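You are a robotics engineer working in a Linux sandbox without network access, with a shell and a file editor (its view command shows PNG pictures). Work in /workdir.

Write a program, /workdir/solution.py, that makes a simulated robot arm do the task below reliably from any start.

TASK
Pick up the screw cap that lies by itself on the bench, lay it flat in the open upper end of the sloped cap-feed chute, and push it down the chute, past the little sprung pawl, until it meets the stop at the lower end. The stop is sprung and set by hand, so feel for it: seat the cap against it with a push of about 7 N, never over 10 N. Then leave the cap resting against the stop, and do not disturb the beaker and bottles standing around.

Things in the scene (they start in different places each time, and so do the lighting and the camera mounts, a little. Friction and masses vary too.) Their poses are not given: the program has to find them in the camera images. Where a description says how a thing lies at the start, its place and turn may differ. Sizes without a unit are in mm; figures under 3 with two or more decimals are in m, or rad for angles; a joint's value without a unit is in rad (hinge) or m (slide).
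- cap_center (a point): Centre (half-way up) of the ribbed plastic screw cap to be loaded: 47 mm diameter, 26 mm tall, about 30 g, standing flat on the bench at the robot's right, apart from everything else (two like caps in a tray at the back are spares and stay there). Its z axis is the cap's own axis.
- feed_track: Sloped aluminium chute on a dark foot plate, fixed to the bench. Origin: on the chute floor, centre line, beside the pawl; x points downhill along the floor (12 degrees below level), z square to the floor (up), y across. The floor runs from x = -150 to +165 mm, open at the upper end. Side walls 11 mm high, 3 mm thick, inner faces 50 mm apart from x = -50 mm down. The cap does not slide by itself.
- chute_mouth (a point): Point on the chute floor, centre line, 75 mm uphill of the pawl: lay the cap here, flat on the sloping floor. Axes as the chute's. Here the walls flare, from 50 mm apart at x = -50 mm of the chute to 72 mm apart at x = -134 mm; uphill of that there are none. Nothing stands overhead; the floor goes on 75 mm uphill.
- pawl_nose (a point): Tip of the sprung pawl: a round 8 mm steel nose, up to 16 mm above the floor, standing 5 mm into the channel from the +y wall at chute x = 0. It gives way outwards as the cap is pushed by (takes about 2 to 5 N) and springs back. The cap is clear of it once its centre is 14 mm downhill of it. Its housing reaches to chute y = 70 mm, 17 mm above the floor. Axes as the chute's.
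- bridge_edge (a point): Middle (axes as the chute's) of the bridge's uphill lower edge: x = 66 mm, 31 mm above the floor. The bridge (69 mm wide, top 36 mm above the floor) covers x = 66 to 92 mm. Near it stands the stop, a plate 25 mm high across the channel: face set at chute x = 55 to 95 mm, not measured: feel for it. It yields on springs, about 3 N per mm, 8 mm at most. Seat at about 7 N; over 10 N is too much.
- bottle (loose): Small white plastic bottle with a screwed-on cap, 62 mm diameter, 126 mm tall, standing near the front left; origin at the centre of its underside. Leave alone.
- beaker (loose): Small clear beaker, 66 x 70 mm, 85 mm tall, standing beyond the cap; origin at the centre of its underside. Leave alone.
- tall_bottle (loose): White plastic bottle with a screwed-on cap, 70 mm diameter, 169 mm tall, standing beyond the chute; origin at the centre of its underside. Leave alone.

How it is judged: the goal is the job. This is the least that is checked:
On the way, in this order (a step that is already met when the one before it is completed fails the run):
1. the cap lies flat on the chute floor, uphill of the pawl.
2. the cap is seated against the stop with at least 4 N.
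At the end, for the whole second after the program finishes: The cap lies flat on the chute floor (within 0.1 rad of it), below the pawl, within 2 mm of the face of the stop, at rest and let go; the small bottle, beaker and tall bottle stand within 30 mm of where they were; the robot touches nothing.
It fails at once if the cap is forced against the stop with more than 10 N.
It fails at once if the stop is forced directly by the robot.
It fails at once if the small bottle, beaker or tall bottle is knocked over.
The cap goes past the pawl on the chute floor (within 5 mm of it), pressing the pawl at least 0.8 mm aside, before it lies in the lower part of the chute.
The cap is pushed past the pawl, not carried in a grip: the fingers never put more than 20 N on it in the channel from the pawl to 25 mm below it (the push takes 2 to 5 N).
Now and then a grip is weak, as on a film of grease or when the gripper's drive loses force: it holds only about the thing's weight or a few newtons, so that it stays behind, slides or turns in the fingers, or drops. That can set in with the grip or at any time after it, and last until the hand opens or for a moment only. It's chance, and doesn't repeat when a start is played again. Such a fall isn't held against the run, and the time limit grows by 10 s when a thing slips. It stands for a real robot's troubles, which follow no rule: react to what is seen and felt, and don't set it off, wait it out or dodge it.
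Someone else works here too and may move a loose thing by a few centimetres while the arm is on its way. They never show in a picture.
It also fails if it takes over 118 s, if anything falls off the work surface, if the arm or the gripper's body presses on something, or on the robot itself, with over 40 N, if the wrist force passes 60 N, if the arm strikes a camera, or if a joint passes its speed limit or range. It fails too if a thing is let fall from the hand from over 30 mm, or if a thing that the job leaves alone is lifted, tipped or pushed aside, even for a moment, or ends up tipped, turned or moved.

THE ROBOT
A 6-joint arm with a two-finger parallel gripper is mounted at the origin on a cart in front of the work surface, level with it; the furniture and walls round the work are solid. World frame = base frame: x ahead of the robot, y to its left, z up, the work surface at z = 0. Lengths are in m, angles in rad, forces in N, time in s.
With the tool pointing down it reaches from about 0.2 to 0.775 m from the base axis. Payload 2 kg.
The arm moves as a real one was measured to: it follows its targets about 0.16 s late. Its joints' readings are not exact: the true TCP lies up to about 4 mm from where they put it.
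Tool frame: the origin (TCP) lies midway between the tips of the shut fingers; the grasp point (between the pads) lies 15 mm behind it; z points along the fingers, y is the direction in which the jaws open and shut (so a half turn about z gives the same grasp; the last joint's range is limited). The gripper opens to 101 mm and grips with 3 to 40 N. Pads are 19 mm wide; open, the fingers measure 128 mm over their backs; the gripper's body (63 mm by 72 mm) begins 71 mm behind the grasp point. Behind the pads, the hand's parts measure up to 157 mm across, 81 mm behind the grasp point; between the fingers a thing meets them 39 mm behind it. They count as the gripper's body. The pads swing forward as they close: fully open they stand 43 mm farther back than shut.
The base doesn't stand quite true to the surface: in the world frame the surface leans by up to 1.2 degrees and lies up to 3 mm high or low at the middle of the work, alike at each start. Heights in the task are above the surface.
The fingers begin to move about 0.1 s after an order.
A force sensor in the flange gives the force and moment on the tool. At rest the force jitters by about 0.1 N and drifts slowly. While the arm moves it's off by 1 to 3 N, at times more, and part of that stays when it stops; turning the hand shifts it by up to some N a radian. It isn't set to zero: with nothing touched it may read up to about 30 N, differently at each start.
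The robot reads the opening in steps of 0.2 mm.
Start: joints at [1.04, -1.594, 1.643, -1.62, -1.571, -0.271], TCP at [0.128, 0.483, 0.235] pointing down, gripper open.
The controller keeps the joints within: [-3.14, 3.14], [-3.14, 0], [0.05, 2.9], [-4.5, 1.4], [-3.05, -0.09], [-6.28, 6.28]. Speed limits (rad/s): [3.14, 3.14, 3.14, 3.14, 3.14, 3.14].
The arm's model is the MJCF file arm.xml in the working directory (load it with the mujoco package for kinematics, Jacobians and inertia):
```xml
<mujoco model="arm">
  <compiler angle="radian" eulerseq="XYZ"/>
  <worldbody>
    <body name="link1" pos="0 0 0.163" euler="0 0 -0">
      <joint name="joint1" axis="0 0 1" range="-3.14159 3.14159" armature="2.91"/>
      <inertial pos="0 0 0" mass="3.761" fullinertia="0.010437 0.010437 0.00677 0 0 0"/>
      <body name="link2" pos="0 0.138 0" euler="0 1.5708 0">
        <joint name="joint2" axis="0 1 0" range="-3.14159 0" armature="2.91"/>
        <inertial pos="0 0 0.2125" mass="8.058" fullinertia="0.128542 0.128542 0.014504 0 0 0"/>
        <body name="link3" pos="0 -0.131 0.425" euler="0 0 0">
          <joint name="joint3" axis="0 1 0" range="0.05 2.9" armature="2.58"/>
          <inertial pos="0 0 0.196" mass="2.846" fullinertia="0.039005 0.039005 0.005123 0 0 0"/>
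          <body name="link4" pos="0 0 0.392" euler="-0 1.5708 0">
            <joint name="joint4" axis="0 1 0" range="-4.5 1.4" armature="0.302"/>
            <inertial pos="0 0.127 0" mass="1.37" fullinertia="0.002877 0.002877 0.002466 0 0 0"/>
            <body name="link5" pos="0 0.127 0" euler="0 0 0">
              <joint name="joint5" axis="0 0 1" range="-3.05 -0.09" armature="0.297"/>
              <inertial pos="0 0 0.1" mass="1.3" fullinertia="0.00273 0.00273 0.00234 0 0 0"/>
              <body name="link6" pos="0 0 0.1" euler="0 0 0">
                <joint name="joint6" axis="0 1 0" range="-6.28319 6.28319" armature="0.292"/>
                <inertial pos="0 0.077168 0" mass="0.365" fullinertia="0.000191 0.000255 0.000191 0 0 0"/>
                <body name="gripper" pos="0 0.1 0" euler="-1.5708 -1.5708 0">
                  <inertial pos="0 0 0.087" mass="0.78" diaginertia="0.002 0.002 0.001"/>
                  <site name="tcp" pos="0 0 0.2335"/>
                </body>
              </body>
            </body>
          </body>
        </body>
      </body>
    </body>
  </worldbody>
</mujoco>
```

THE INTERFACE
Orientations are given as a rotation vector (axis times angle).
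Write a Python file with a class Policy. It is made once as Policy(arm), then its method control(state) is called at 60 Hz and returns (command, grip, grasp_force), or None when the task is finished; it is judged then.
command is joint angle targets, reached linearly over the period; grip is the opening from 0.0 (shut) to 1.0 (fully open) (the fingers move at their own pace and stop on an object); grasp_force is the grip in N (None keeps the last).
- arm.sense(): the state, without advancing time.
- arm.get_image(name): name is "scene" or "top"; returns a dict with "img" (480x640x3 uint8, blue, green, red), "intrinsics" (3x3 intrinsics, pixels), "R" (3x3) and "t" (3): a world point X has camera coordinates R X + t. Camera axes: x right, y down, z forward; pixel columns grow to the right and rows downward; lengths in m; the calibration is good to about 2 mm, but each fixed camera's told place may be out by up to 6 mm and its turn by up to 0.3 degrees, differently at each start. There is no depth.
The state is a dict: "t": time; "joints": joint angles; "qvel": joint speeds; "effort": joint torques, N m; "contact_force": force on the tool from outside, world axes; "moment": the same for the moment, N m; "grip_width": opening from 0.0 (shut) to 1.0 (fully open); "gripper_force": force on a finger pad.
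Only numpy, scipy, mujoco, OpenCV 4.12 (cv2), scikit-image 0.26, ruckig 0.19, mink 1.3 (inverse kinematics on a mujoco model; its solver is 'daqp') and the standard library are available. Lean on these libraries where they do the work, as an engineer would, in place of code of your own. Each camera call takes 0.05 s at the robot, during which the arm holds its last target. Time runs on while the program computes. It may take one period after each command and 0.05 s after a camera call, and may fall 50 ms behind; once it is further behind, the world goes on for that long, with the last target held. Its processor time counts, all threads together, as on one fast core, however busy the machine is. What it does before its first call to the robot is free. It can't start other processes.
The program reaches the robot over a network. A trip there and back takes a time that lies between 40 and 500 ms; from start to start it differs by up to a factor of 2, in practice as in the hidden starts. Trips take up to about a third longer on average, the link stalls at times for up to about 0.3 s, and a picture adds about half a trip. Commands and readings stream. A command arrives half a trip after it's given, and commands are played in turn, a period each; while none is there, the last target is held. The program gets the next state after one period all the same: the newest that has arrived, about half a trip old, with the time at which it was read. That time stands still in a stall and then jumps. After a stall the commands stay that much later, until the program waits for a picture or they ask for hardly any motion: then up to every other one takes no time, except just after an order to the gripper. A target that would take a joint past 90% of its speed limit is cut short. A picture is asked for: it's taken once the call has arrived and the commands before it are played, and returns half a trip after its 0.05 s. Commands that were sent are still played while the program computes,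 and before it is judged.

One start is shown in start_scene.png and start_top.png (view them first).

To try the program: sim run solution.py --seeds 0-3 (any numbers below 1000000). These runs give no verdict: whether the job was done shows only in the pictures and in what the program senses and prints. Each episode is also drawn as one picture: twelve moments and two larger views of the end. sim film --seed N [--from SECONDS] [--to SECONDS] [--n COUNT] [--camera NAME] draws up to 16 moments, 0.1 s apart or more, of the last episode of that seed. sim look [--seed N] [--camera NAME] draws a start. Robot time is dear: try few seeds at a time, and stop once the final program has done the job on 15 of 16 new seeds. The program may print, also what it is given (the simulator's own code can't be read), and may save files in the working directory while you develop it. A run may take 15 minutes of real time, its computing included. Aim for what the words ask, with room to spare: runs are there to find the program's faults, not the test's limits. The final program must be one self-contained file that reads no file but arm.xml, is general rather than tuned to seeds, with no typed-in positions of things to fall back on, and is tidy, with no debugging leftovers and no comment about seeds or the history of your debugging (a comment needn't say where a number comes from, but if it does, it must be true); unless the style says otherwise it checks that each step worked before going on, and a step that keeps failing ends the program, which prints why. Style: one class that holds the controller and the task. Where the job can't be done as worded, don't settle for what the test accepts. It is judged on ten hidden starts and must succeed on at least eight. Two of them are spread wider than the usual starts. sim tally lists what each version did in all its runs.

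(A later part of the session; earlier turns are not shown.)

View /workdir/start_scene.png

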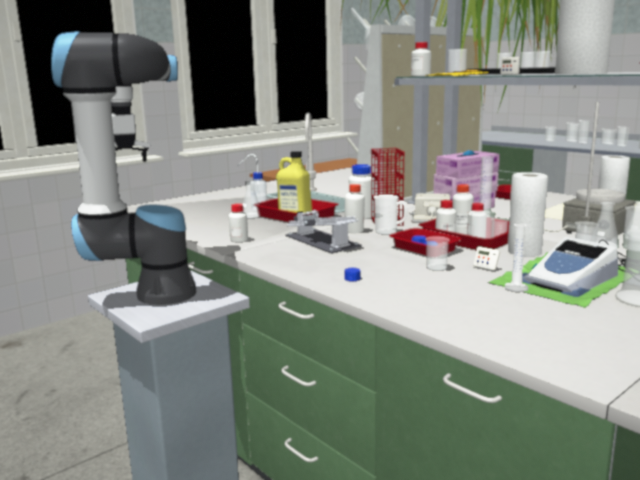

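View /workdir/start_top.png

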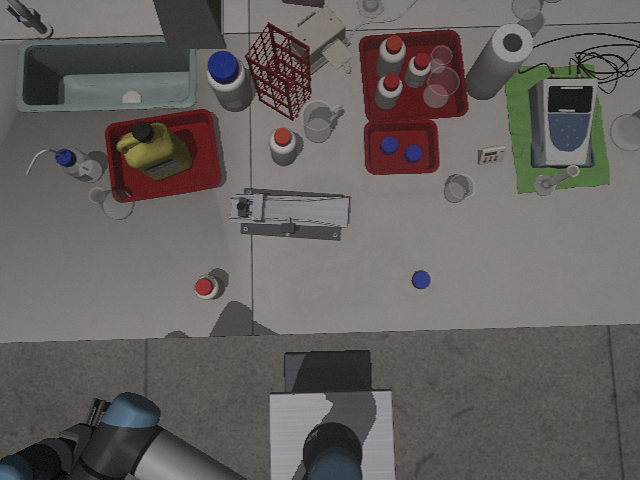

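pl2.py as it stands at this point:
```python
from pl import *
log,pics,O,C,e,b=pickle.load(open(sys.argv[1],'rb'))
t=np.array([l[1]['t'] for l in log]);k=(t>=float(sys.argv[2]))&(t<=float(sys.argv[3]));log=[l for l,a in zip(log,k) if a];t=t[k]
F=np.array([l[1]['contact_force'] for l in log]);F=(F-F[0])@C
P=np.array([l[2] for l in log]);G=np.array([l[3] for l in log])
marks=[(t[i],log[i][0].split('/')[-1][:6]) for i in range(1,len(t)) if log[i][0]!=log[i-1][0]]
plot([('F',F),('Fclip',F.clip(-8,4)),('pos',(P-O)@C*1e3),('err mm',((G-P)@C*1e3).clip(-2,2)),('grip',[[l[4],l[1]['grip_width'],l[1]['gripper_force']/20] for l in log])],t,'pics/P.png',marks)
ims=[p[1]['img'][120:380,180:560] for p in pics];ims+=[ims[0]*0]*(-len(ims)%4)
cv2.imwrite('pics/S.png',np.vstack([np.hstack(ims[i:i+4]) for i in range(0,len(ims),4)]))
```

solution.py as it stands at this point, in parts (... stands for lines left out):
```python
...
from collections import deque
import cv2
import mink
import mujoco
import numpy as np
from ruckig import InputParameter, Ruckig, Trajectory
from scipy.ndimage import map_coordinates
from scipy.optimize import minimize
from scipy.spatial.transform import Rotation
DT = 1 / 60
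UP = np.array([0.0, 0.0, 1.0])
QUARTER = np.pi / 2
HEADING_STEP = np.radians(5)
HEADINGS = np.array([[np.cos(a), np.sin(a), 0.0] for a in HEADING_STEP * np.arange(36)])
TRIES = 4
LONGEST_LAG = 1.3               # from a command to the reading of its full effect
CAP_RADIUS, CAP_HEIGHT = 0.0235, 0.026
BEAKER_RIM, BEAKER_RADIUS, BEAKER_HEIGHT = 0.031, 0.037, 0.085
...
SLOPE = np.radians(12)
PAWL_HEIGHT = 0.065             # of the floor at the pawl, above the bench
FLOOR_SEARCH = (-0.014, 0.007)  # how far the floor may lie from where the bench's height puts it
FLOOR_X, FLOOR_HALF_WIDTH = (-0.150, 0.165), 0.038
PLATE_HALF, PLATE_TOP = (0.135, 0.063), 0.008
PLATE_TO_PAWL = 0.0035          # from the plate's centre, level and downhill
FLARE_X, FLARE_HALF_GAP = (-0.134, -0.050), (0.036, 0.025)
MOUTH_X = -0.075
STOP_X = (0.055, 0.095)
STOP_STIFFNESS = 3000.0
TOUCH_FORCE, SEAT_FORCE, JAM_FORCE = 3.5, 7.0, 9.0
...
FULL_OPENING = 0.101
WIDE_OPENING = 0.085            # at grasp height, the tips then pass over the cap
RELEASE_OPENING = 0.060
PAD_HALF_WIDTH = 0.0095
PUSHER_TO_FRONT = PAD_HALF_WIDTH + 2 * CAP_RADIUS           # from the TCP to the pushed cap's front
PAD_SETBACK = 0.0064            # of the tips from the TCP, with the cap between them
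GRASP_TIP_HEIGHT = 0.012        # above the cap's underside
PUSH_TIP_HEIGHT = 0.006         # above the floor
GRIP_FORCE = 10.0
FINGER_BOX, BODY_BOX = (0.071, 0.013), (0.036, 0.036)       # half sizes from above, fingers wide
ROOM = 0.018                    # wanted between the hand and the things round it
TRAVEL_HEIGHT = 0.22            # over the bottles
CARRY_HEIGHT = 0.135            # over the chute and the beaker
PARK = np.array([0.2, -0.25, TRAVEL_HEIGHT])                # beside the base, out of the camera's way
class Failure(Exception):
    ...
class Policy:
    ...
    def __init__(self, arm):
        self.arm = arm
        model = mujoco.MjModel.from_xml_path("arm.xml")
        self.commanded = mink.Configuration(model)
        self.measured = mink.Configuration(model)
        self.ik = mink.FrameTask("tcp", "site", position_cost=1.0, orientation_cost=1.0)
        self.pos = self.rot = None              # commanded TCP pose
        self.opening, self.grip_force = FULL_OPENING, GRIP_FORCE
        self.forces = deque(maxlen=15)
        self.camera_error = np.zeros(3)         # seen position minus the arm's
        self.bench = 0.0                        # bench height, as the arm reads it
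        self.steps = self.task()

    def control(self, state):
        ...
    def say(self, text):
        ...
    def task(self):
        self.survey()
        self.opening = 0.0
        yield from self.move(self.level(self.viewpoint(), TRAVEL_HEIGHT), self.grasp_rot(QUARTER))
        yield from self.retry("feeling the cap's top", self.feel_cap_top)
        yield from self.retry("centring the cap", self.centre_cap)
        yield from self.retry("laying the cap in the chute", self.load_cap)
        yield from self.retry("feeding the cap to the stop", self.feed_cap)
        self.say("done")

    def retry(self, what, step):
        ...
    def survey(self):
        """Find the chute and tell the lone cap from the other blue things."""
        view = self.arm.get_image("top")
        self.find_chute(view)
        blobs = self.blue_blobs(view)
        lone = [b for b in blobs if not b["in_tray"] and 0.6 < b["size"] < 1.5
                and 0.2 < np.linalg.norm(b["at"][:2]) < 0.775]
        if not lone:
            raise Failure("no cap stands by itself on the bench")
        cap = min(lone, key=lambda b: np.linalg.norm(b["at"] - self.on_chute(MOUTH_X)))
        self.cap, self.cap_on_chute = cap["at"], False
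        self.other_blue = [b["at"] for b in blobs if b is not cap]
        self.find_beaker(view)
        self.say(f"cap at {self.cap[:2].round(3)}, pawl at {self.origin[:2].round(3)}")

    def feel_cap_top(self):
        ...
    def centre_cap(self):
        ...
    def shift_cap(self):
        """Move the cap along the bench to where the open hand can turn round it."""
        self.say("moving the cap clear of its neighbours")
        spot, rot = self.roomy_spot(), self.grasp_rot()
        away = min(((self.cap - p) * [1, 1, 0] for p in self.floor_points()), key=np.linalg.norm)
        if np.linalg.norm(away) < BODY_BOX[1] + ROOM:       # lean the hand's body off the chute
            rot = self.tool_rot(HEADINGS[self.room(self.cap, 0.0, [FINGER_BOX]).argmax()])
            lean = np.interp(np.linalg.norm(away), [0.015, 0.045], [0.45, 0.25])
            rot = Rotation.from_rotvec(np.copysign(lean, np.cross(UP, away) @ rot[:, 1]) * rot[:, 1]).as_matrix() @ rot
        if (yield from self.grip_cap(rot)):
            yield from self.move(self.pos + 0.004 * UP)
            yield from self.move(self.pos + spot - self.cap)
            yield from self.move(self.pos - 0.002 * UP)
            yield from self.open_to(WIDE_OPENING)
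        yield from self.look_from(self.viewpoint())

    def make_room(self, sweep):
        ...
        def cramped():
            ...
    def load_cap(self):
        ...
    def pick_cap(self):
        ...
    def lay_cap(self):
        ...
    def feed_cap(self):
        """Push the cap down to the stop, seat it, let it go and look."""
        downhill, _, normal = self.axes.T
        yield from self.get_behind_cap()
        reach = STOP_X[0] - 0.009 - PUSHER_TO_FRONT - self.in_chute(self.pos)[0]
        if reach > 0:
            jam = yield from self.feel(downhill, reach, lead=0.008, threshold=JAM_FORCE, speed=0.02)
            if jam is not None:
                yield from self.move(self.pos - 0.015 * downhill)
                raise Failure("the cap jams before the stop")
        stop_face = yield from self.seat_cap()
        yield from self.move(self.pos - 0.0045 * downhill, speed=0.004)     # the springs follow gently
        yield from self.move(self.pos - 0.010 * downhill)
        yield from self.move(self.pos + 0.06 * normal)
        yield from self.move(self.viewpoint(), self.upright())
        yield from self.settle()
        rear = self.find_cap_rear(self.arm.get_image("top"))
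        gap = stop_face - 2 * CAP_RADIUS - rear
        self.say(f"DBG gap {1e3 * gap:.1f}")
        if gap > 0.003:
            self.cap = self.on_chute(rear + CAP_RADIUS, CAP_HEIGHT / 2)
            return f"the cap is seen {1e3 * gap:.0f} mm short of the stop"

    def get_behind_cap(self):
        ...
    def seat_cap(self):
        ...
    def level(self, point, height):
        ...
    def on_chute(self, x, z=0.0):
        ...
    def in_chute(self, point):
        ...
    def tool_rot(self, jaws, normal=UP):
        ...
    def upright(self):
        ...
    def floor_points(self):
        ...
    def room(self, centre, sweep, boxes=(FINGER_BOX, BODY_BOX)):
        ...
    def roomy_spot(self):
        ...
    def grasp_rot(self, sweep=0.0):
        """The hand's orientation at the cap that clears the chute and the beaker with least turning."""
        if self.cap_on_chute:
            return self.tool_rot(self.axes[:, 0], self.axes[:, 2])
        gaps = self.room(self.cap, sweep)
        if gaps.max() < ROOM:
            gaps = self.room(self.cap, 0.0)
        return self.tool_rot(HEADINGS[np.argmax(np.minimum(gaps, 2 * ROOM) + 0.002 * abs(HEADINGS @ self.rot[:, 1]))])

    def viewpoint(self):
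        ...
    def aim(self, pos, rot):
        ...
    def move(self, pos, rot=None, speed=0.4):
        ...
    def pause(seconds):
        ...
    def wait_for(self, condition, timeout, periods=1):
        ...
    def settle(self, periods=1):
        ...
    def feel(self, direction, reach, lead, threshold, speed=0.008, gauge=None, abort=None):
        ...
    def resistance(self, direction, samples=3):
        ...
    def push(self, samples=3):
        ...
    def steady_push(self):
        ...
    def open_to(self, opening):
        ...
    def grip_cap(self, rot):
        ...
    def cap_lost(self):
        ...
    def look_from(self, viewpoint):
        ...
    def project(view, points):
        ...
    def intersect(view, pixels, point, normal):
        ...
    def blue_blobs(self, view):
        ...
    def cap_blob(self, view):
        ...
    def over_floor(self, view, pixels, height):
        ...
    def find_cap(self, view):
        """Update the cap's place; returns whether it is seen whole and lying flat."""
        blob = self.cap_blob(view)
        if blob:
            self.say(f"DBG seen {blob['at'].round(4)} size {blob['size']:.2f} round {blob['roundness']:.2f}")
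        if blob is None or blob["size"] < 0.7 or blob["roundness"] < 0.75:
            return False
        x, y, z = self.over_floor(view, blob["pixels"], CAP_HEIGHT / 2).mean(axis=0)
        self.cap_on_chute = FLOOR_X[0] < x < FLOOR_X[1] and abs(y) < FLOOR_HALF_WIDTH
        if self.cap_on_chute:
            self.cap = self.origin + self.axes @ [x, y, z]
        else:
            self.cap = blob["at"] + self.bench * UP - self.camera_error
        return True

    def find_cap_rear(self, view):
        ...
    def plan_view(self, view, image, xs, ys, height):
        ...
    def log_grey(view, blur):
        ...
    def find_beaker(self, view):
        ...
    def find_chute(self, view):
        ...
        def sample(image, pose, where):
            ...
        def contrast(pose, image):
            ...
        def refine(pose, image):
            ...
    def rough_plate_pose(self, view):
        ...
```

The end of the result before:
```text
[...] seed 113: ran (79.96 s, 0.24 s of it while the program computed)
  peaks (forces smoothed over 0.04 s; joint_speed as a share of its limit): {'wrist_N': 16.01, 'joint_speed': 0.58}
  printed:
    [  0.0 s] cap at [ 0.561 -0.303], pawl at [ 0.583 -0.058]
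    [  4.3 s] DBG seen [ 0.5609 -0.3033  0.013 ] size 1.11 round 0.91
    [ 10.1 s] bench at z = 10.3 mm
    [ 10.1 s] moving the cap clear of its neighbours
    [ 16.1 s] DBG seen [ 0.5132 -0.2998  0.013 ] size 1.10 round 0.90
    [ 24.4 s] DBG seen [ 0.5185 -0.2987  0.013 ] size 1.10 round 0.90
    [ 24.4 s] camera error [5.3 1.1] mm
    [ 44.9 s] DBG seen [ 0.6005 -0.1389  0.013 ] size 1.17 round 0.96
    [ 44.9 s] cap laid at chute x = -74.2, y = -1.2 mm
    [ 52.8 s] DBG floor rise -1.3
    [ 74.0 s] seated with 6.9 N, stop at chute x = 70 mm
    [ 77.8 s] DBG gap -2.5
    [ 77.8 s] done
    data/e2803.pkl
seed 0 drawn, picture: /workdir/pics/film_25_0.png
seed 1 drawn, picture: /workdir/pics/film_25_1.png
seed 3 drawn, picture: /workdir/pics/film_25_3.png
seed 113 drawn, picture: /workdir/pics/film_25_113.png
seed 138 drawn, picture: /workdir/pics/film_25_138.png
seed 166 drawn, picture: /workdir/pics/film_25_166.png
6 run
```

```bash
cd /workdir; python pl2.py data/e0798.pkl 5 42
```

View /workdir/pics/film_25_0.png

View /workdir/pics/P.png

View /workdir/pics/S.png

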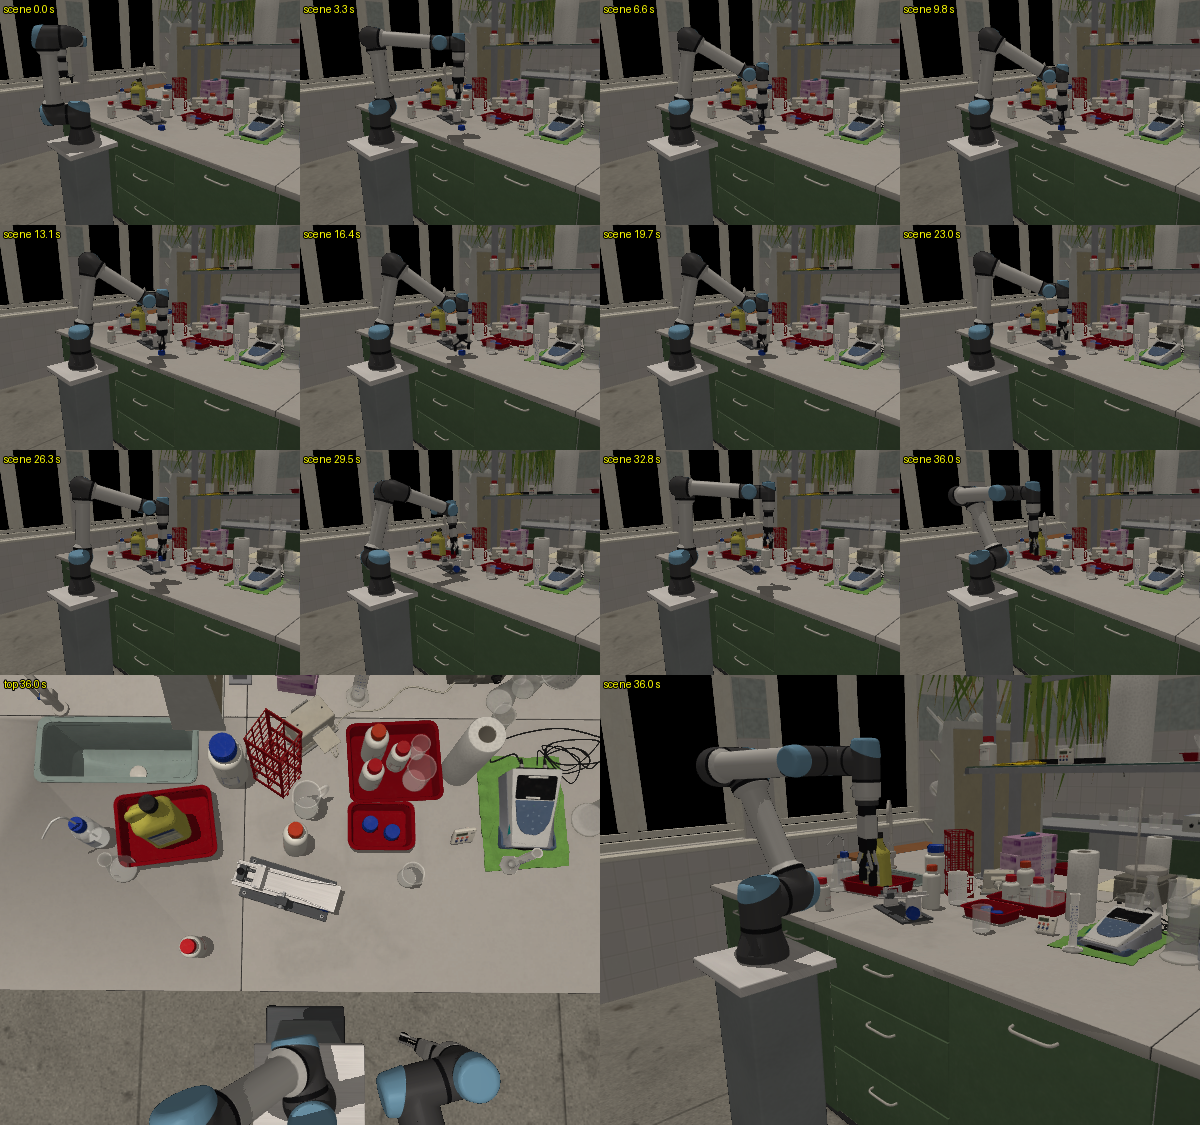

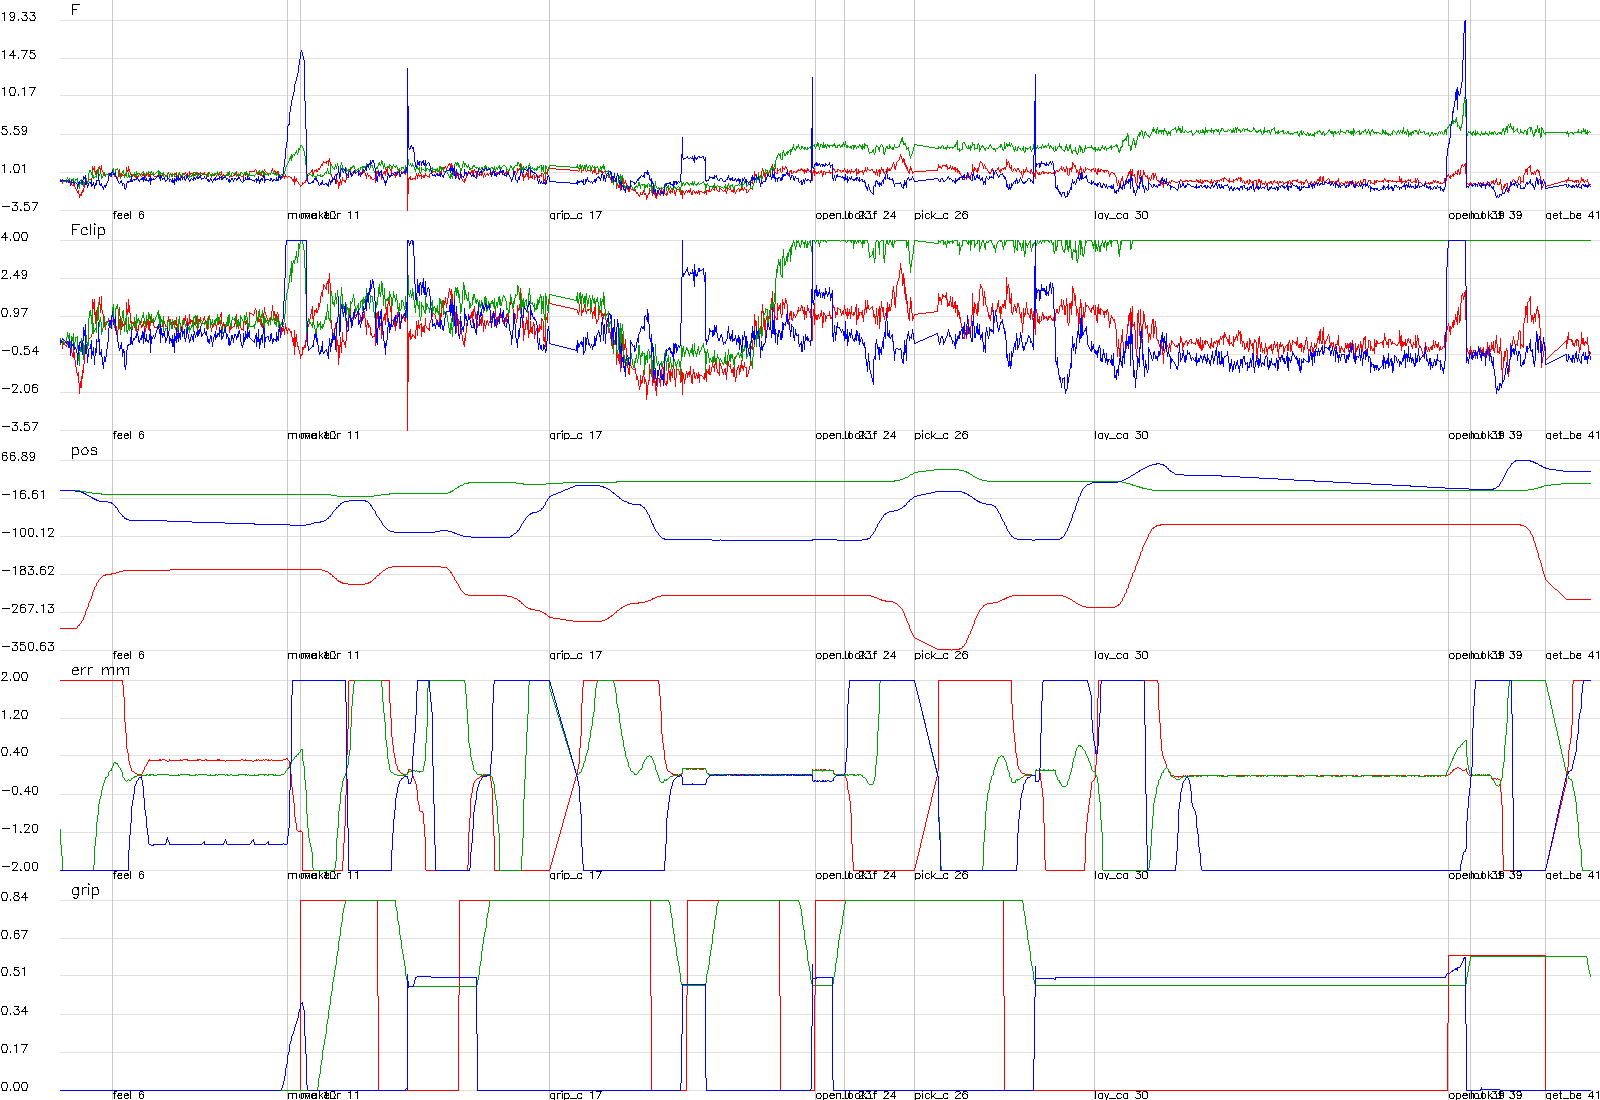

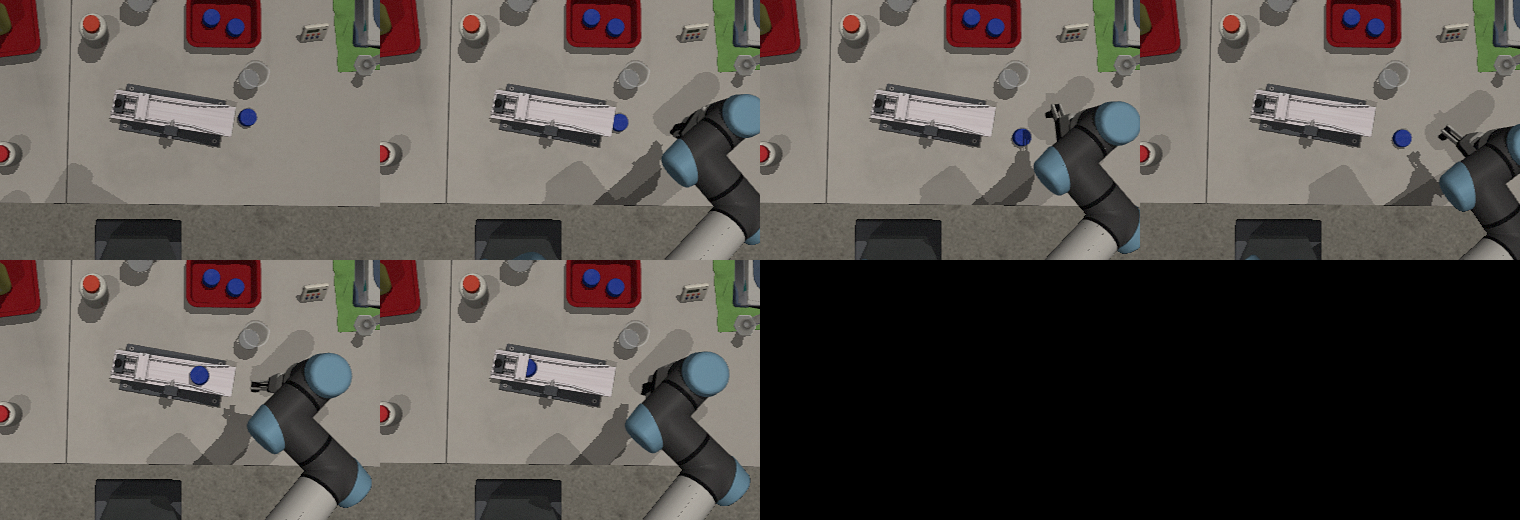

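```bash
cd /workdir; cat > e6.py <<'E'
exec(open('ed.py').read())
rep('''        if blob:
            self.say(f"DBG seen {blob['at'].round(4)} size {blob['size']:.2f} round {blob['roundness']:.2f}")
''','')
s=re.sub(r' *self.say\(f"DBG.*\n','',s)
rep('''        gaps = self.room(self.cap, sweep)
        if gaps.max() < ROOM:
            gaps = self.room(self.cap, 0.0)
''','''        gaps = self.room(self.cap, sweep)
        if gaps.max() < ROOM:                   # cramped: at least keep the fingers clear
            gaps = self.room(self.cap, 0.0, [FINGER_BOX])
''')
rep("            rot = self.tool_rot(HEADINGS[self.room(self.cap, 0.0, [FINGER_BOX]).argmax()])\n","")
rep('''short of the stop"
''','''short of the stop"
        self.say(f"cap left at the stop; its front is seen at chute x = {1e3 * (rear + 2 * CAP_RADIUS):.0f} mm")
''')
rep('        self.say("done")\n','')
rep('''        self.bench = 0.0                        # bench height, as the arm reads it
''','''        self.zero = np.zeros(3)                 # wrist reading with nothing touched
        self.bench = 0.0                        # bench height, as the arm reads it
        self.origin = self.axes = None          # the chute's frame
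        self.cap = self.beaker = None           # where they were last seen
        self.cap_on_chute = False
        self.other_blue = []
''')
rep('self.cap, self.cap_on_chute = cap["at"], False','self.cap = cap["at"]')
rep("np.minimum(gaps, 2 * ROOM) + 0.002","np.minimum(gaps, 3 * ROOM) + 0.002")
open('solution.py','w').write(s)
E
python e6.py; cat solution.py; awk 'length>120' solution.py
```

```text
"""Load the lone screw cap into the feed chute and seat it against the sprung stop.

The top camera finds the chute and the cap. Touch gives the heights. Squeezing the
cap from two sides brings it to a point the arm knows, and a picture of it there
ties the camera to the arm. The cap is laid in the mouth and pushed down with the
shut fingers. Wherever contact is expected, the target leads the last position
read by a short distance only, so the force is bounded whatever the link's delay.
"""
from collections import deque

import cv2
import mink
import mujoco
import numpy as np
from ruckig import InputParameter, Ruckig, Trajectory
from scipy.ndimage import map_coordinates
from scipy.optimize import minimize
from scipy.spatial.transform import Rotation

DT = 1 / 60
UP = np.array([0.0, 0.0, 1.0])
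QUARTER = np.pi / 2
HEADING_STEP = np.radians(5)
HEADINGS = np.array([[np.cos(a), np.sin(a), 0.0] for a in HEADING_STEP * np.arange(36)])
TRIES = 4
LONGEST_LAG = 1.3               # from a command to the reading of its full effect

CAP_RADIUS, CAP_HEIGHT = 0.0235, 0.026
BEAKER_RIM, BEAKER_RADIUS, BEAKER_HEIGHT = 0.031, 0.037, 0.085

# The chute, in its own frame unless said otherwise.
SLOPE = np.radians(12)
PAWL_HEIGHT = 0.065             # of the floor at the pawl, above the bench
FLOOR_SEARCH = (-0.014, 0.007)  # how far the floor may lie from where the bench's height puts it
FLOOR_X, FLOOR_HALF_WIDTH = (-0.150, 0.165), 0.038
PLATE_HALF, PLATE_TOP = (0.135, 0.063), 0.008
PLATE_TO_PAWL = 0.0035          # from the plate's centre, level and downhill
FLARE_X, FLARE_HALF_GAP = (-0.134, -0.050), (0.036, 0.025)
MOUTH_X = -0.075
STOP_X = (0.055, 0.095)
STOP_STIFFNESS = 3000.0
TOUCH_FORCE, SEAT_FORCE, JAM_FORCE = 3.5, 7.0, 9.0

# The hand.
FULL_OPENING = 0.101
WIDE_OPENING = 0.085            # at grasp height, the tips then pass over the cap
RELEASE_OPENING = 0.060
PAD_HALF_WIDTH = 0.0095
PUSHER_TO_FRONT = PAD_HALF_WIDTH + 2 * CAP_RADIUS           # from the TCP to the pushed cap's front
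PAD_SETBACK = 0.0064            # of the tips from the TCP, with the cap between them
GRASP_TIP_HEIGHT = 0.012        # above the cap's underside
PUSH_TIP_HEIGHT = 0.006         # above the floor
GRIP_FORCE = 10.0
FINGER_BOX, BODY_BOX = (0.071, 0.013), (0.036, 0.036)       # half sizes from above, fingers wide
ROOM = 0.018                    # wanted between the hand and the things round it
TRAVEL_HEIGHT = 0.22            # over the bottles
CARRY_HEIGHT = 0.135            # over the chute and the beaker
PARK = np.array([0.2, -0.25, TRAVEL_HEIGHT])                # beside the base, out of the camera's way


class Failure(Exception):
    """A step that cannot be completed."""


class Policy:
    """The task is a generator that yields once per control period."""

    def __init__(self, arm):
        self.arm = arm
        model = mujoco.MjModel.from_xml_path("arm.xml")
        self.commanded = mink.Configuration(model)
        self.measured = mink.Configuration(model)
        self.ik = mink.FrameTask("tcp", "site", position_cost=1.0, orientation_cost=1.0)
        self.pos = self.rot = None              # commanded TCP pose
        self.opening, self.grip_force = FULL_OPENING, GRIP_FORCE
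        self.forces = deque(maxlen=15)
        self.camera_error = np.zeros(3)         # seen position minus the arm's
        self.zero = np.zeros(3)                 # wrist reading with nothing touched
        self.bench = 0.0                        # bench height, as the arm reads it
        self.origin = self.axes = None          # the chute's frame
        self.cap = self.beaker = None           # where they were last seen
        self.cap_on_chute = False
        self.other_blue = []
        self.steps = self.task()

    def control(self, state):
        self.state = state
        self.forces.append(state["contact_force"])
        self.width = state["grip_width"] * FULL_OPENING
        self.measured.update(state["joints"])
        pose = self.measured.get_transform_frame_to_world("tcp", "site")
        self.tcp = pose.translation()
        if self.pos is None:
            self.commanded.update(state["joints"])
            self.pos, self.rot = self.tcp, pose.rotation().as_matrix()
        try:
            next(self.steps)
        except StopIteration:
            return None
        except Failure as why:
            self.say(f"giving up: {why}")
            return None
        return self.commanded.q, self.opening / FULL_OPENING, self.grip_force

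    def say(self, text):
        print(f"[{self.state['t']:5.1f} s] {text}")

    # ------------------------------------------------------------------ the task

    def task(self):
        self.survey()
        self.opening = 0.0
        yield from self.move(self.level(self.viewpoint(), TRAVEL_HEIGHT), self.grasp_rot(QUARTER))
        yield from self.retry("feeling the cap's top", self.feel_cap_top)
        yield from self.retry("centring the cap", self.centre_cap)
        yield from self.retry("laying the cap in the chute", self.load_cap)
        yield from self.retry("feeding the cap to the stop", self.feed_cap)

    def retry(self, what, step):
        """Run a step, which returns None or what went wrong, until it works."""
        for _ in range(TRIES):
            trouble = yield from step()
            if trouble is None:
                return
            self.say(f"{what}: {trouble}")
        raise Failure(f"{what} failed {TRIES} times")

    def survey(self):
        """Find the chute and tell the lone cap from the other blue things."""
        view = self.arm.get_image("top")
        self.find_chute(view)
        blobs = self.blue_blobs(view)
        lone = [b for b in blobs if not b["in_tray"] and 0.6 < b["size"] < 1.5
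                and 0.2 < np.linalg.norm(b["at"][:2]) < 0.775]
        if not lone:
            raise Failure("no cap stands by itself on the bench")
        cap = min(lone, key=lambda b: np.linalg.norm(b["at"] - self.on_chute(MOUTH_X)))
        self.cap = cap["at"]
        self.other_blue = [b["at"] for b in blobs if b is not cap]
        self.find_beaker(view)
        self.say(f"cap at {self.cap[:2].round(3)}, pawl at {self.origin[:2].round(3)}")

    def feel_cap_top(self):
        """Touch the cap's top with the shut fingers, for the height of the bench."""
        yield from self.look_from(self.viewpoint())
        yield from self.move(self.level(self.cap, CAP_HEIGHT + 0.06), self.grasp_rot(QUARTER))
        yield from self.move(self.level(self.cap, CAP_HEIGHT + 0.018))
        touch = yield from self.feel(-UP, reach=0.025, lead=0.0015, threshold=TOUCH_FORCE)
        yield from self.move(self.pos + 0.008 * UP)
        if touch is None:
            return "nothing was felt"
        self.bench = touch[2] - CAP_HEIGHT
        self.origin[2] += self.bench
        self.cap[2] += self.bench
        self.say(f"bench at z = {1e3 * self.bench:.1f} mm")

    def centre_cap(self):
        """Squeeze the cap from two sides, then see where the camera puts it."""
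        if not (yield from self.make_room(QUARTER)):
            return "the hand has no room to turn"
        centre, first = self.cap, self.grasp_rot(QUARTER)
        second = Rotation.from_rotvec(QUARTER * UP).as_matrix() @ first
        gripped = (yield from self.grip_cap(first)) and (yield from self.grip_cap(second))
        yield from self.open_to(WIDE_OPENING)
        yield from self.look_from(self.viewpoint())
        error = (self.cap - centre) * [1, 1, 0]
        if not gripped or np.linalg.norm(error) > 0.018:
            return "the cap was not where it had been seen"
        self.camera_error += error
        for seen in (self.origin, self.cap, self.beaker):
            seen -= error
        self.say(f"camera error {(1e3 * self.camera_error[:2]).round(1)} mm")

    def shift_cap(self):
        """Move the cap along the bench to where the open hand can turn round it."""
        self.say("moving the cap clear of its neighbours")
        spot, rot = self.roomy_spot(), self.grasp_rot()
        away = min(((self.cap - p) * [1, 1, 0] for p in self.floor_points()), key=np.linalg.norm)
        if np.linalg.norm(away) < BODY_BOX[1] + ROOM:       # lean the hand's body off the chute
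            lean = np.interp(np.linalg.norm(away), [0.015, 0.045], [0.45, 0.25])
            rot = Rotation.from_rotvec(np.copysign(lean, np.cross(UP, away) @ rot[:, 1]) * rot[:, 1]).as_matrix() @ rot
        if (yield from self.grip_cap(rot)):
            yield from self.move(self.pos + 0.004 * UP)
            yield from self.move(self.pos + spot - self.cap)
            yield from self.move(self.pos - 0.002 * UP)
            yield from self.open_to(WIDE_OPENING)
        yield from self.look_from(self.viewpoint())

    def make_room(self, sweep):
        """Shift the cap if the hand is cramped at it; returns whether there is room now."""
        def cramped():
            return not self.cap_on_chute and self.room(self.cap, sweep).max() < ROOM

        if cramped():
            yield from self.shift_cap()
        return not cramped()

    def load_cap(self):
        """Pick the cap up from where it was last seen, lay it in the mouth and look."""
        if not (yield from self.make_room(0.0)):
            return "the hand has no room to grip"
        viewpoint = self.viewpoint()
        laid = (yield from self.pick_cap()) and (yield from self.lay_cap())
        yield from self.open_to(max(self.opening, RELEASE_OPENING))
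        yield from self.look_from(self.viewpoint() if laid else viewpoint)
        x, y, _ = self.in_chute(self.cap)
        play = np.interp(x, FLARE_X, FLARE_HALF_GAP) - CAP_RADIUS
        if self.cap_on_chute and x > 0.005:
            raise Failure("the cap fell past the pawl, too near the bridge to be gripped")
        if not (self.cap_on_chute and -0.105 < x < -0.015 and abs(y) < play + 0.0015):
            return "it does not lie between the walls" if laid else "the grip did not hold"
        self.say(f"cap laid at chute x = {1e3 * x:.1f}, y = {1e3 * y:.1f} mm")

    def pick_cap(self):
        """Grip and lift the cap; returns whether it came along."""
        if not (yield from self.grip_cap(self.grasp_rot())):
            return False
        yield from self.move(self.level(self.pos, CARRY_HEIGHT + 0.02 * self.cap_on_chute))
        yield from self.settle()
        return not self.cap_lost()

    def lay_cap(self):
        """Lower the cap until it meets the floor; returns whether it is still held."""
        downhill, _, normal = self.axes.T
        low, high = FLOOR_SEARCH
        yield from self.move(self.on_chute(MOUTH_X, 0.058), self.tool_rot(downhill, normal), speed=0.25)
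        if not self.cap_lost():
            yield from self.move(self.on_chute(MOUTH_X, high + CAP_HEIGHT))     # empty fingers clear a fallen cap
        # The cap gives in the grip, but the finger tips do not: slow down where they could meet the floor.
        for tip_height, lead in ((high, 0.0025), (low + GRASP_TIP_HEIGHT, 0.0012)):
            if self.cap_lost():
                return False
            reach = self.in_chute(self.pos)[2] + PAD_SETBACK - tip_height
            if (yield from self.feel(-normal, reach, lead, TOUCH_FORCE, abort=self.cap_lost)) is not None:
                break
        self.cap, self.cap_on_chute = self.on_chute(MOUTH_X, CAP_HEIGHT / 2), True
        return True

    def feed_cap(self):
        """Push the cap down to the stop, seat it, let it go and look."""
        downhill, _, normal = self.axes.T
        yield from self.get_behind_cap()
        reach = STOP_X[0] - 0.009 - PUSHER_TO_FRONT - self.in_chute(self.pos)[0]
        if reach > 0:
            jam = yield from self.feel(downhill, reach, lead=0.008, threshold=JAM_FORCE, speed=0.02)
            if jam is not None:
                yield from self.move(self.pos - 0.015 * downhill)
                raise Failure("the cap jams before the stop")
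        stop_face = yield from self.seat_cap()
        yield from self.move(self.pos - 0.0045 * downhill, speed=0.004)     # the springs follow gently
        yield from self.move(self.pos - 0.010 * downhill)
        yield from self.move(self.pos + 0.06 * normal)
        yield from self.move(self.viewpoint(), self.upright())
        yield from self.settle()
        rear = self.find_cap_rear(self.arm.get_image("top"))
        gap = stop_face - 2 * CAP_RADIUS - rear
        if gap > 0.003:
            self.cap = self.on_chute(rear + CAP_RADIUS, CAP_HEIGHT / 2)
            return f"the cap is seen {1e3 * gap:.0f} mm short of the stop"
        self.say(f"cap left at the stop; its front is seen at chute x = {1e3 * (rear + 2 * CAP_RADIUS):.0f} mm")

    def get_behind_cap(self):
        """Feel the floor uphill of the cap with the shut fingers and stay just above it."""
        _, across, normal = self.axes.T
        x = self.in_chute(self.cap)[0] - CAP_RADIUS - PAD_HALF_WIDTH - 0.008
        low, high = FLOOR_SEARCH
        self.opening = 0.0
        yield from self.move(self.on_chute(x, 0.055), self.tool_rot(across, normal))
        yield from self.open_to(0.0)
        yield from self.move(self.on_chute(x, high), speed=0.1)
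        touch = yield from self.feel(-normal, high - low + 0.003, lead=0.001, threshold=TOUCH_FORCE)
        if touch is None:
            raise Failure("the chute's floor was not felt")
        self.origin += self.in_chute(touch)[2] * normal
        yield from self.move(self.on_chute(x, PUSH_TIP_HEIGHT))

    def seat_cap(self):
        """Feel for the stop and press up to the seating force; returns the stop's chute x."""
        downhill = self.axes[:, 0]
        for _ in range(TRIES):
            reach = STOP_X[1] + 0.008 - PUSHER_TO_FRONT - self.in_chute(self.pos)[0]
            touch = yield from self.feel(downhill, reach, lead=0.0018, threshold=1.3, gauge=self.push)
            if touch is None:
                raise Failure("the stop was not felt")
            force = yield from self.steady_push()
            if force > 2.5:
                break
            yield from self.move(self.pos - 0.002 * downhill)       # a false alarm: back off, zero afresh
        else:
            raise Failure("the force readings are unsteady")
        for _ in range(2 * TRIES):
            if abs(force - SEAT_FORCE) < 0.4:
                stop_face = self.in_chute(touch)[0] + PUSHER_TO_FRONT
                self.say(f"seated with {force:.1f} N, stop at chute x = {1e3 * stop_face:.0f} mm")
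                return stop_face
            yield from self.move(self.pos + (SEAT_FORCE - force) / STOP_STIFFNESS * downhill, speed=0.005)
            force = yield from self.steady_push()
        raise Failure("the seating force was not reached")

    # ------------------------------------------------------------------ geometry

    def level(self, point, height):
        """The point at a height above the bench, straight over or under another."""
        return np.array([point[0], point[1], self.bench + height])

    def on_chute(self, x, z=0.0):
< truncated lines 307-343 >
....0):
        """The hand's orientation at the cap that clears the chute and the beaker with least turning."""
        if self.cap_on_chute:
            return self.tool_rot(self.axes[:, 0], self.axes[:, 2])
        gaps = self.room(self.cap, sweep)
        if gaps.max() < ROOM:                   # cramped: at least keep the fingers clear
            gaps = self.room(self.cap, 0.0, [FINGER_BOX])
        return self.tool_rot(HEADINGS[np.argmax(np.minimum(gaps, 3 * ROOM) + 0.002 * abs(HEADINGS @ self.rot[:, 1]))])

    def viewpoint(self):
        """A TCP position near the cap that leaves it in the top camera's sight."""
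        if self.cap_on_chute:
            return self.level(self.cap + [-0.04, -0.15, 0.0], CARRY_HEIGHT + 0.02)
        return self.level(self.cap + [-0.04, -0.09, 0.0], CARRY_HEIGHT)

    # -------------------------------------------------------------------- motion

    def aim(self, pos, rot):
        self.pos, self.rot = pos, rot
        self.ik.set_target(mink.SE3.from_rotation_and_translation(mink.SO3.from_matrix(rot), pos))
        for _ in range(2):
            step = mink.solve_ik(self.commanded, [self.ik], 1.0, "daqp", damping=1e-6)
            self.commanded.integrate_inplace(step, 1.0)

    def move(self, pos, rot=None, speed=0.4):
        """Jerk-limited straight move of the TCP."""
        pos0, rot0 = self.pos, self.rot
        turn = np.zeros(3) if rot is None else Rotation.from_matrix(rot @ rot0.T).as_rotvec()
        length, angle = np.linalg.norm(pos - pos0) + 1e-6, np.linalg.norm(turn) + 1e-6
        plan = InputParameter(1)
        plan.target_position = [1.0]
        plan.max_velocity = [min(speed / length, 1.8 / angle)]
        plan.max_acceleration = [min(1.0 / length, 5.0 / angle)]
        plan.max_jerk = [min(8.0 / length, 40.0 / angle)]
        path = Trajectory(1)
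        Ruckig(1).calculate(plan, path)
        for t in np.arange(DT, path.duration + DT, DT):
            s = path.at_time(min(t, path.duration))[0][0]
            self.aim(pos0 + s * (pos - pos0), Rotation.from_rotvec(s * turn).as_matrix() @ rot0)
            yield

    @staticmethod
    def pause(seconds):
        for _ in range(round(seconds / DT)):
            yield

    def wait_for(self, condition, timeout, periods=1):
        """Wait until a condition has held in several fresh readings running."""
        held, seen = 0, None
        for _ in range(round(timeout / DT)):
            if self.state["t"] != seen:
                held, seen = held + 1 if condition() else 0, self.state["t"]
            if held >= periods:
                return True
            yield
        return False

    def settle(self, periods=1):
        """Wait until the arm is read to be at its target."""
        if not (yield from self.wait_for(lambda: np.linalg.norm(self.tcp - self.pos) < 0.0008, 3.0, periods)):
            raise Failure("the arm is held off its target")

    def feel(self, direction, reach, lead, threshold, speed=0.008, gauge=None, abort=None):
        """Creep on until something pushes back; returns the TCP at that moment, or None."""
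        yield from self.settle(periods=self.forces.maxlen)
        self.zero = np.mean(self.forces, axis=0)
        start, gone = self.pos, 0.0
        for _ in range(round((5.0 + 1.5 * reach / lead) / DT)):
            read = (self.tcp - start) @ direction
            if (gauge() if gauge else self.resistance(direction)) > threshold:
                return self.tcp
            if read > reach - 0.0003 or abort and abort():
                return None
            gone = max(gone, min(gone + speed * DT, read + lead, reach))
            self.aim(start + gone * direction, self.rot)
            yield
        raise Failure("the arm does not advance")

    def resistance(self, direction, samples=3):
        """The wrist force against a direction, since the sensor was last zeroed."""
        return (self.zero - np.mean(list(self.forces)[-samples:], axis=0)) @ direction

    def push(self, samples=3):
        """The push on the cap: the larger of what the wrist and the two pads feel."""
        return max(self.resistance(self.axes[:, 0], samples), 2 * self.state["gripper_force"])

    def steady_push(self):
        """The push on the cap, once every command given so far has been seen played."""
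        until = self.state["t"] + LONGEST_LAG
        yield from self.wait_for(lambda: self.state["t"] > until, 4.0)
        return self.push(self.forces.maxlen)

    def open_to(self, opening):
        self.opening = opening
        if not (yield from self.wait_for(lambda: abs(self.width - opening) < 0.003, 3.0)):
            raise Failure("the fingers are blocked")

    def grip_cap(self, rot):
        """Come down over the cap and close on it; returns whether it is firmly held."""
        normal = -rot[:, 2]
        grasp = self.cap + (GRASP_TIP_HEIGHT - PAD_SETBACK - CAP_HEIGHT / 2) * normal
        grasp[2] += PAD_HALF_WIDTH * np.linalg.norm(normal[:2])     # leaning pads dip one corner
        self.opening = WIDE_OPENING
        if np.linalg.norm((self.pos - grasp)[:2]) > 0.001:
            yield from self.move(grasp + 0.08 * normal, rot)
        yield from self.open_to(WIDE_OPENING)
        yield from self.move(grasp, rot)
        yield from self.pause(0.1)
        self.opening = 0.0
        firm = yield from self.wait_for(lambda: self.state["gripper_force"] > GRIP_FORCE / 2 or self.cap_lost(), 2.0, 6)
        if firm and abs(self.width - 2 * CAP_RADIUS) < 0.0015:
            return True
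        self.say(f"poor grip: {1e3 * self.width:.1f} mm, {self.state['gripper_force']:.1f} N")
        yield from self.open_to(WIDE_OPENING)
        return False

    def cap_lost(self):
        return self.width < 2 * CAP_RADIUS - 0.004

    def look_from(self, viewpoint):
        """Take the hand up and aside, farther if need be, and find the cap afresh."""
        if self.pos[2] < viewpoint[2] - 0.03:
            yield from self.move(self.pos - 0.065 * self.rot[:, 2])
        for place in (viewpoint, self.level(viewpoint, TRAVEL_HEIGHT), PARK):
            yield from self.move(place, self.upright())
            yield from self.pause(0.15)
            view = self.arm.get_image("top")
            if self.find_cap(view):
                self.find_beaker(view)
                return
        raise Failure("the cap is hidden, or does not lie flat")

    # -------------------------------------------------------------------- vision

    @staticmethod
    def project(view, points):
        pixels = (points @ view["R"].T + view["t"]) @ view["intrinsics"].T
        return pixels[..., :2] / pixels[..., 2:]

    @staticmethod
    def intersect(view, pixels, point, normal):
        """Where the rays through pixels meet a plane."""
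        eye = -view["R"].T @ view["t"]
        rays = np.insert(pixels, 2, 1.0, axis=-1) @ np.linalg.inv(view["intrinsics"]).T @ view["R"]
        return eye + rays * ((point - eye) @ normal / (rays @ normal))[..., None]

    def blue_blobs(self, view):
        """Patches of the cap's blue, placed and sized as if they lay on the bench."""
        b, g, r = cv2.split(view["img"].astype(np.float32))
        blue = (b - np.maximum(g, r) > 0.15 * (b + 20)) & (b - g > 1.5 * (g - r))
        red = r > 1.6 * g
        count, labels, stats, _ = cv2.connectedComponentsWithStats(blue.astype(np.uint8))
        blobs = []
        for label in range(1, count):
            if stats[label, cv2.CC_STAT_AREA] < 40:
                continue
            mask = (labels == label).astype(np.uint8)
            pixels = cv2.findNonZero(mask)[:, 0].astype(float)
            points = self.intersect(view, pixels, CAP_HEIGHT / 2 * UP, UP)
            spread, lines = np.linalg.eigh(np.cov(points[:, :2].T))
            ring = cv2.dilate(mask, np.ones((13, 13))) > cv2.dilate(mask, np.ones((5, 5)))
            blobs.append({"pixels": pixels, "at": points.mean(axis=0),
                          "size": 4 * np.sqrt(spread.prod()) / CAP_RADIUS ** 2,
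                          "roundness": np.sqrt(spread[0] / spread[1]),
                          "in_tray": red[ring].mean() > 0.3})
        return blobs

    def cap_blob(self, view):
        """The blue patch nearest the cap's last place, leaving out the other blue things."""
        blobs = [b for b in self.blue_blobs(view)
                 if all(np.linalg.norm(b["at"] - other) > 0.025 for other in self.other_blue)]
        return min(blobs, key=lambda b: np.linalg.norm(b["at"] - self.cap), default=None)

    def over_floor(self, view, pixels, height):
        """Chute coordinates of what is seen at pixels, if it is at a height above the floor."""
        shift = self.bench * UP - self.camera_error
        return self.in_chute(self.intersect(view, pixels, self.on_chute(0.0, height) - shift, self.axes[:, 2]) + shift)

    def find_cap(self, view):
        """Update the cap's place; returns whether it is seen whole and lying flat."""
        blob = self.cap_blob(view)
        if blob is None or blob["size"] < 0.7 or blob["roundness"] < 0.75:
            return False
        x, y, z = self.over_floor(view, blob["pixels"], CAP_HEIGHT / 2).mean(axis=0)
        self.cap_on_chute = FLOOR_X[0] < x < FLOOR_X[1] and abs(y) < FLOOR_HALF_WIDTH
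        if self.cap_on_chute:
            self.cap = self.origin + self.axes @ [x, y, z]
        else:
            self.cap = blob["at"] + self.bench * UP - self.camera_error
        return True

    def find_cap_rear(self, view):
        """Chute x of the cap's uphill edge, which stays in sight when the bridge hides the rest."""
        blob = self.cap_blob(view)
        if blob is None:
            raise Failure("the cap is not in sight in the chute")
        return max(self.over_floor(view, blob["pixels"], z)[:, 0].min() for z in (0.0, CAP_HEIGHT))

    def plan_view(self, view, image, xs, ys, height):
        """An image resampled on a level grid; rows run along x and columns along y."""
        grid = np.stack(np.meshgrid(xs, ys, [height], indexing="ij"), axis=-1)[:, :, 0]
        return cv2.remap(image, self.project(view, grid).astype(np.float32), None, cv2.INTER_LINEAR)

    @staticmethod
    def log_grey(view, blur):
        """Brightness on a scale where a shadow leaves contrasts unchanged."""
        return np.log(cv2.GaussianBlur(view["img"].mean(axis=2, dtype=np.float32), (0, 0), blur) + 8)

    def find_beaker(self, view):
        """The thin bright ring near the cap that is most like the beaker's rim."""
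        cell = 0.002
        xs, ys = (c + np.arange(-0.2, 0.2, cell) for c in self.cap[:2])
        ridges = cv2.morphologyEx(self.log_grey(view, 0.6), cv2.MORPH_TOPHAT, np.ones((5, 5)))
        plan = self.plan_view(view, np.minimum(ridges, 0.05), xs, ys, BEAKER_HEIGHT)
        off_rim = abs(cell * np.hypot(*np.mgrid[-22:23, -22:23]) - BEAKER_RIM)
        on, beside = off_rim < 0.002, (off_rim > 0.005) & (off_rim < 0.011)
        score = cv2.filter2D(plan, -1, (on / on.sum() - beside / beside.sum()).astype(np.float32))
        i, j = np.unravel_index(score.argmax(), score.shape)
        self.beaker = np.array([xs[i], ys[j], 0.0]) - self.camera_error

    def find_chute(self, view):
        """Fit the edges of the foot plate and of the floor that runs over it."""
        half_length, half_width = PLATE_HALF
        edges = []                              # a point, and the way from dark to light
        for side in (-1, 1):
            for x in np.arange(-0.124, 0.125, 0.004):
                if side > 0 and abs(x) < 0.03:  # the pawl's housing
                    continue
                edges.append([x, side * half_width, PLATE_TOP, 0, side, 0])
                if -0.1 < x < 0.06 or x > 0.1:
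                    edges.append([x, side * FLOOR_HALF_WIDTH, PAWL_HEIGHT - x * np.tan(SLOPE), 0, -side, 0])
            for y in np.arange(0.046, 0.061, 0.001):
                edges += [[end * half_length, side * y, PLATE_TOP, end, 0, 0] for end in (-1, 1)]
        points, ways = np.hsplit(np.array(edges), 2)
        pairs = np.stack([points + 0.002 * ways, points - 0.002 * ways])
        middle = np.array([[x, 0.0, PAWL_HEIGHT + 0.01] for x in np.arange(0.10, 0.165, 0.002)])

        def sample(image, pose, where):
            turned = where @ Rotation.from_rotvec(pose[2] * UP).as_matrix().T
            pixels = self.project(view, turned + [pose[0], pose[1], 0.0])
            return map_coordinates(image, [pixels[..., 1], pixels[..., 0]], order=3, prefilter=False)

        def contrast(pose, image):
            light, dark = sample(image, pose, pairs)
            return np.mean(light - dark)

        def refine(pose, image):
            simplex = pose + np.vstack([np.zeros(3), np.diag([0.002, 0.002, 0.015])])
            return minimize(lambda p: -contrast(p, image), pose, method="Nelder-Mead",
                            options={"initial_simplex": simplex, "xatol": 1e-4}).x

        soft, sharp = self.log_grey(view, 1.2), self.log_grey(view, 0.3)
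        pose = refine(self.rough_plate_pose(view), soft)
        along = np.array([np.cos(pose[2]), np.sin(pose[2]), 0.0])
        pose = max((pose + s * along for s in np.arange(-0.06, 0.06, 0.002)), key=lambda p: contrast(p, sharp))
        # The stop's black knob marks the lower end.
        pose = min((pose, pose + [0, 0, np.pi]), key=lambda p: sample(soft, p, middle).min())
        pose = refine(pose, sharp)
        if contrast(pose, sharp) < 0.25:
            raise Failure("the chute was not found")
        x, y, yaw = pose
        self.axes = Rotation.from_euler("ZY", [yaw, SLOPE]).as_matrix()
        self.origin = np.array([x + PLATE_TO_PAWL * np.cos(yaw), y + PLATE_TO_PAWL * np.sin(yaw), PAWL_HEIGHT])

    def rough_plate_pose(self, view):
        """Look all over the space in reach for two dark strips with light on either side."""
        cell = 0.004
        xs, ys = np.arange(0.2, 0.85, cell), np.arange(-0.5, 0.55, cell)
        plan = self.plan_view(view, self.log_grey(view, 0.6), xs, ys, PLATE_TOP)
        dark = np.minimum(cv2.morphologyEx(plan, cv2.MORPH_BLACKHAT, np.ones((11, 11))), 0.6)
        u, v = cell * np.mgrid[-38:39, -38:39]
        half_length, half_width = PLATE_HALF
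        best = (-np.inf, None)
        for yaw in np.radians(np.arange(0, 180, 3)):
            x, y = abs(u * np.cos(yaw) + v * np.sin(yaw)), abs(v * np.cos(yaw) - u * np.sin(yaw))
            bands = [(1.0, half_width - 0.012, half_width), (-0.7, half_width + 0.003, half_width + 0.012),
                     (-0.5, 0.0, 0.02)]
            masks = [(weight, (y >= low) & (y < high) & (x < half_length)) for weight, low, high in bands]
            pattern = sum(weight * mask / mask.sum() for weight, mask in masks)
            score = cv2.filter2D(dark, -1, pattern.astype(np.float32), borderType=cv2.BORDER_CONSTANT)
            i, j = np.unravel_index(score.argmax(), score.shape)
            if score[i, j] > best[0]:
                best = (score[i, j], np.array([xs[i], ys[j], yaw]))
        return best[1]
```

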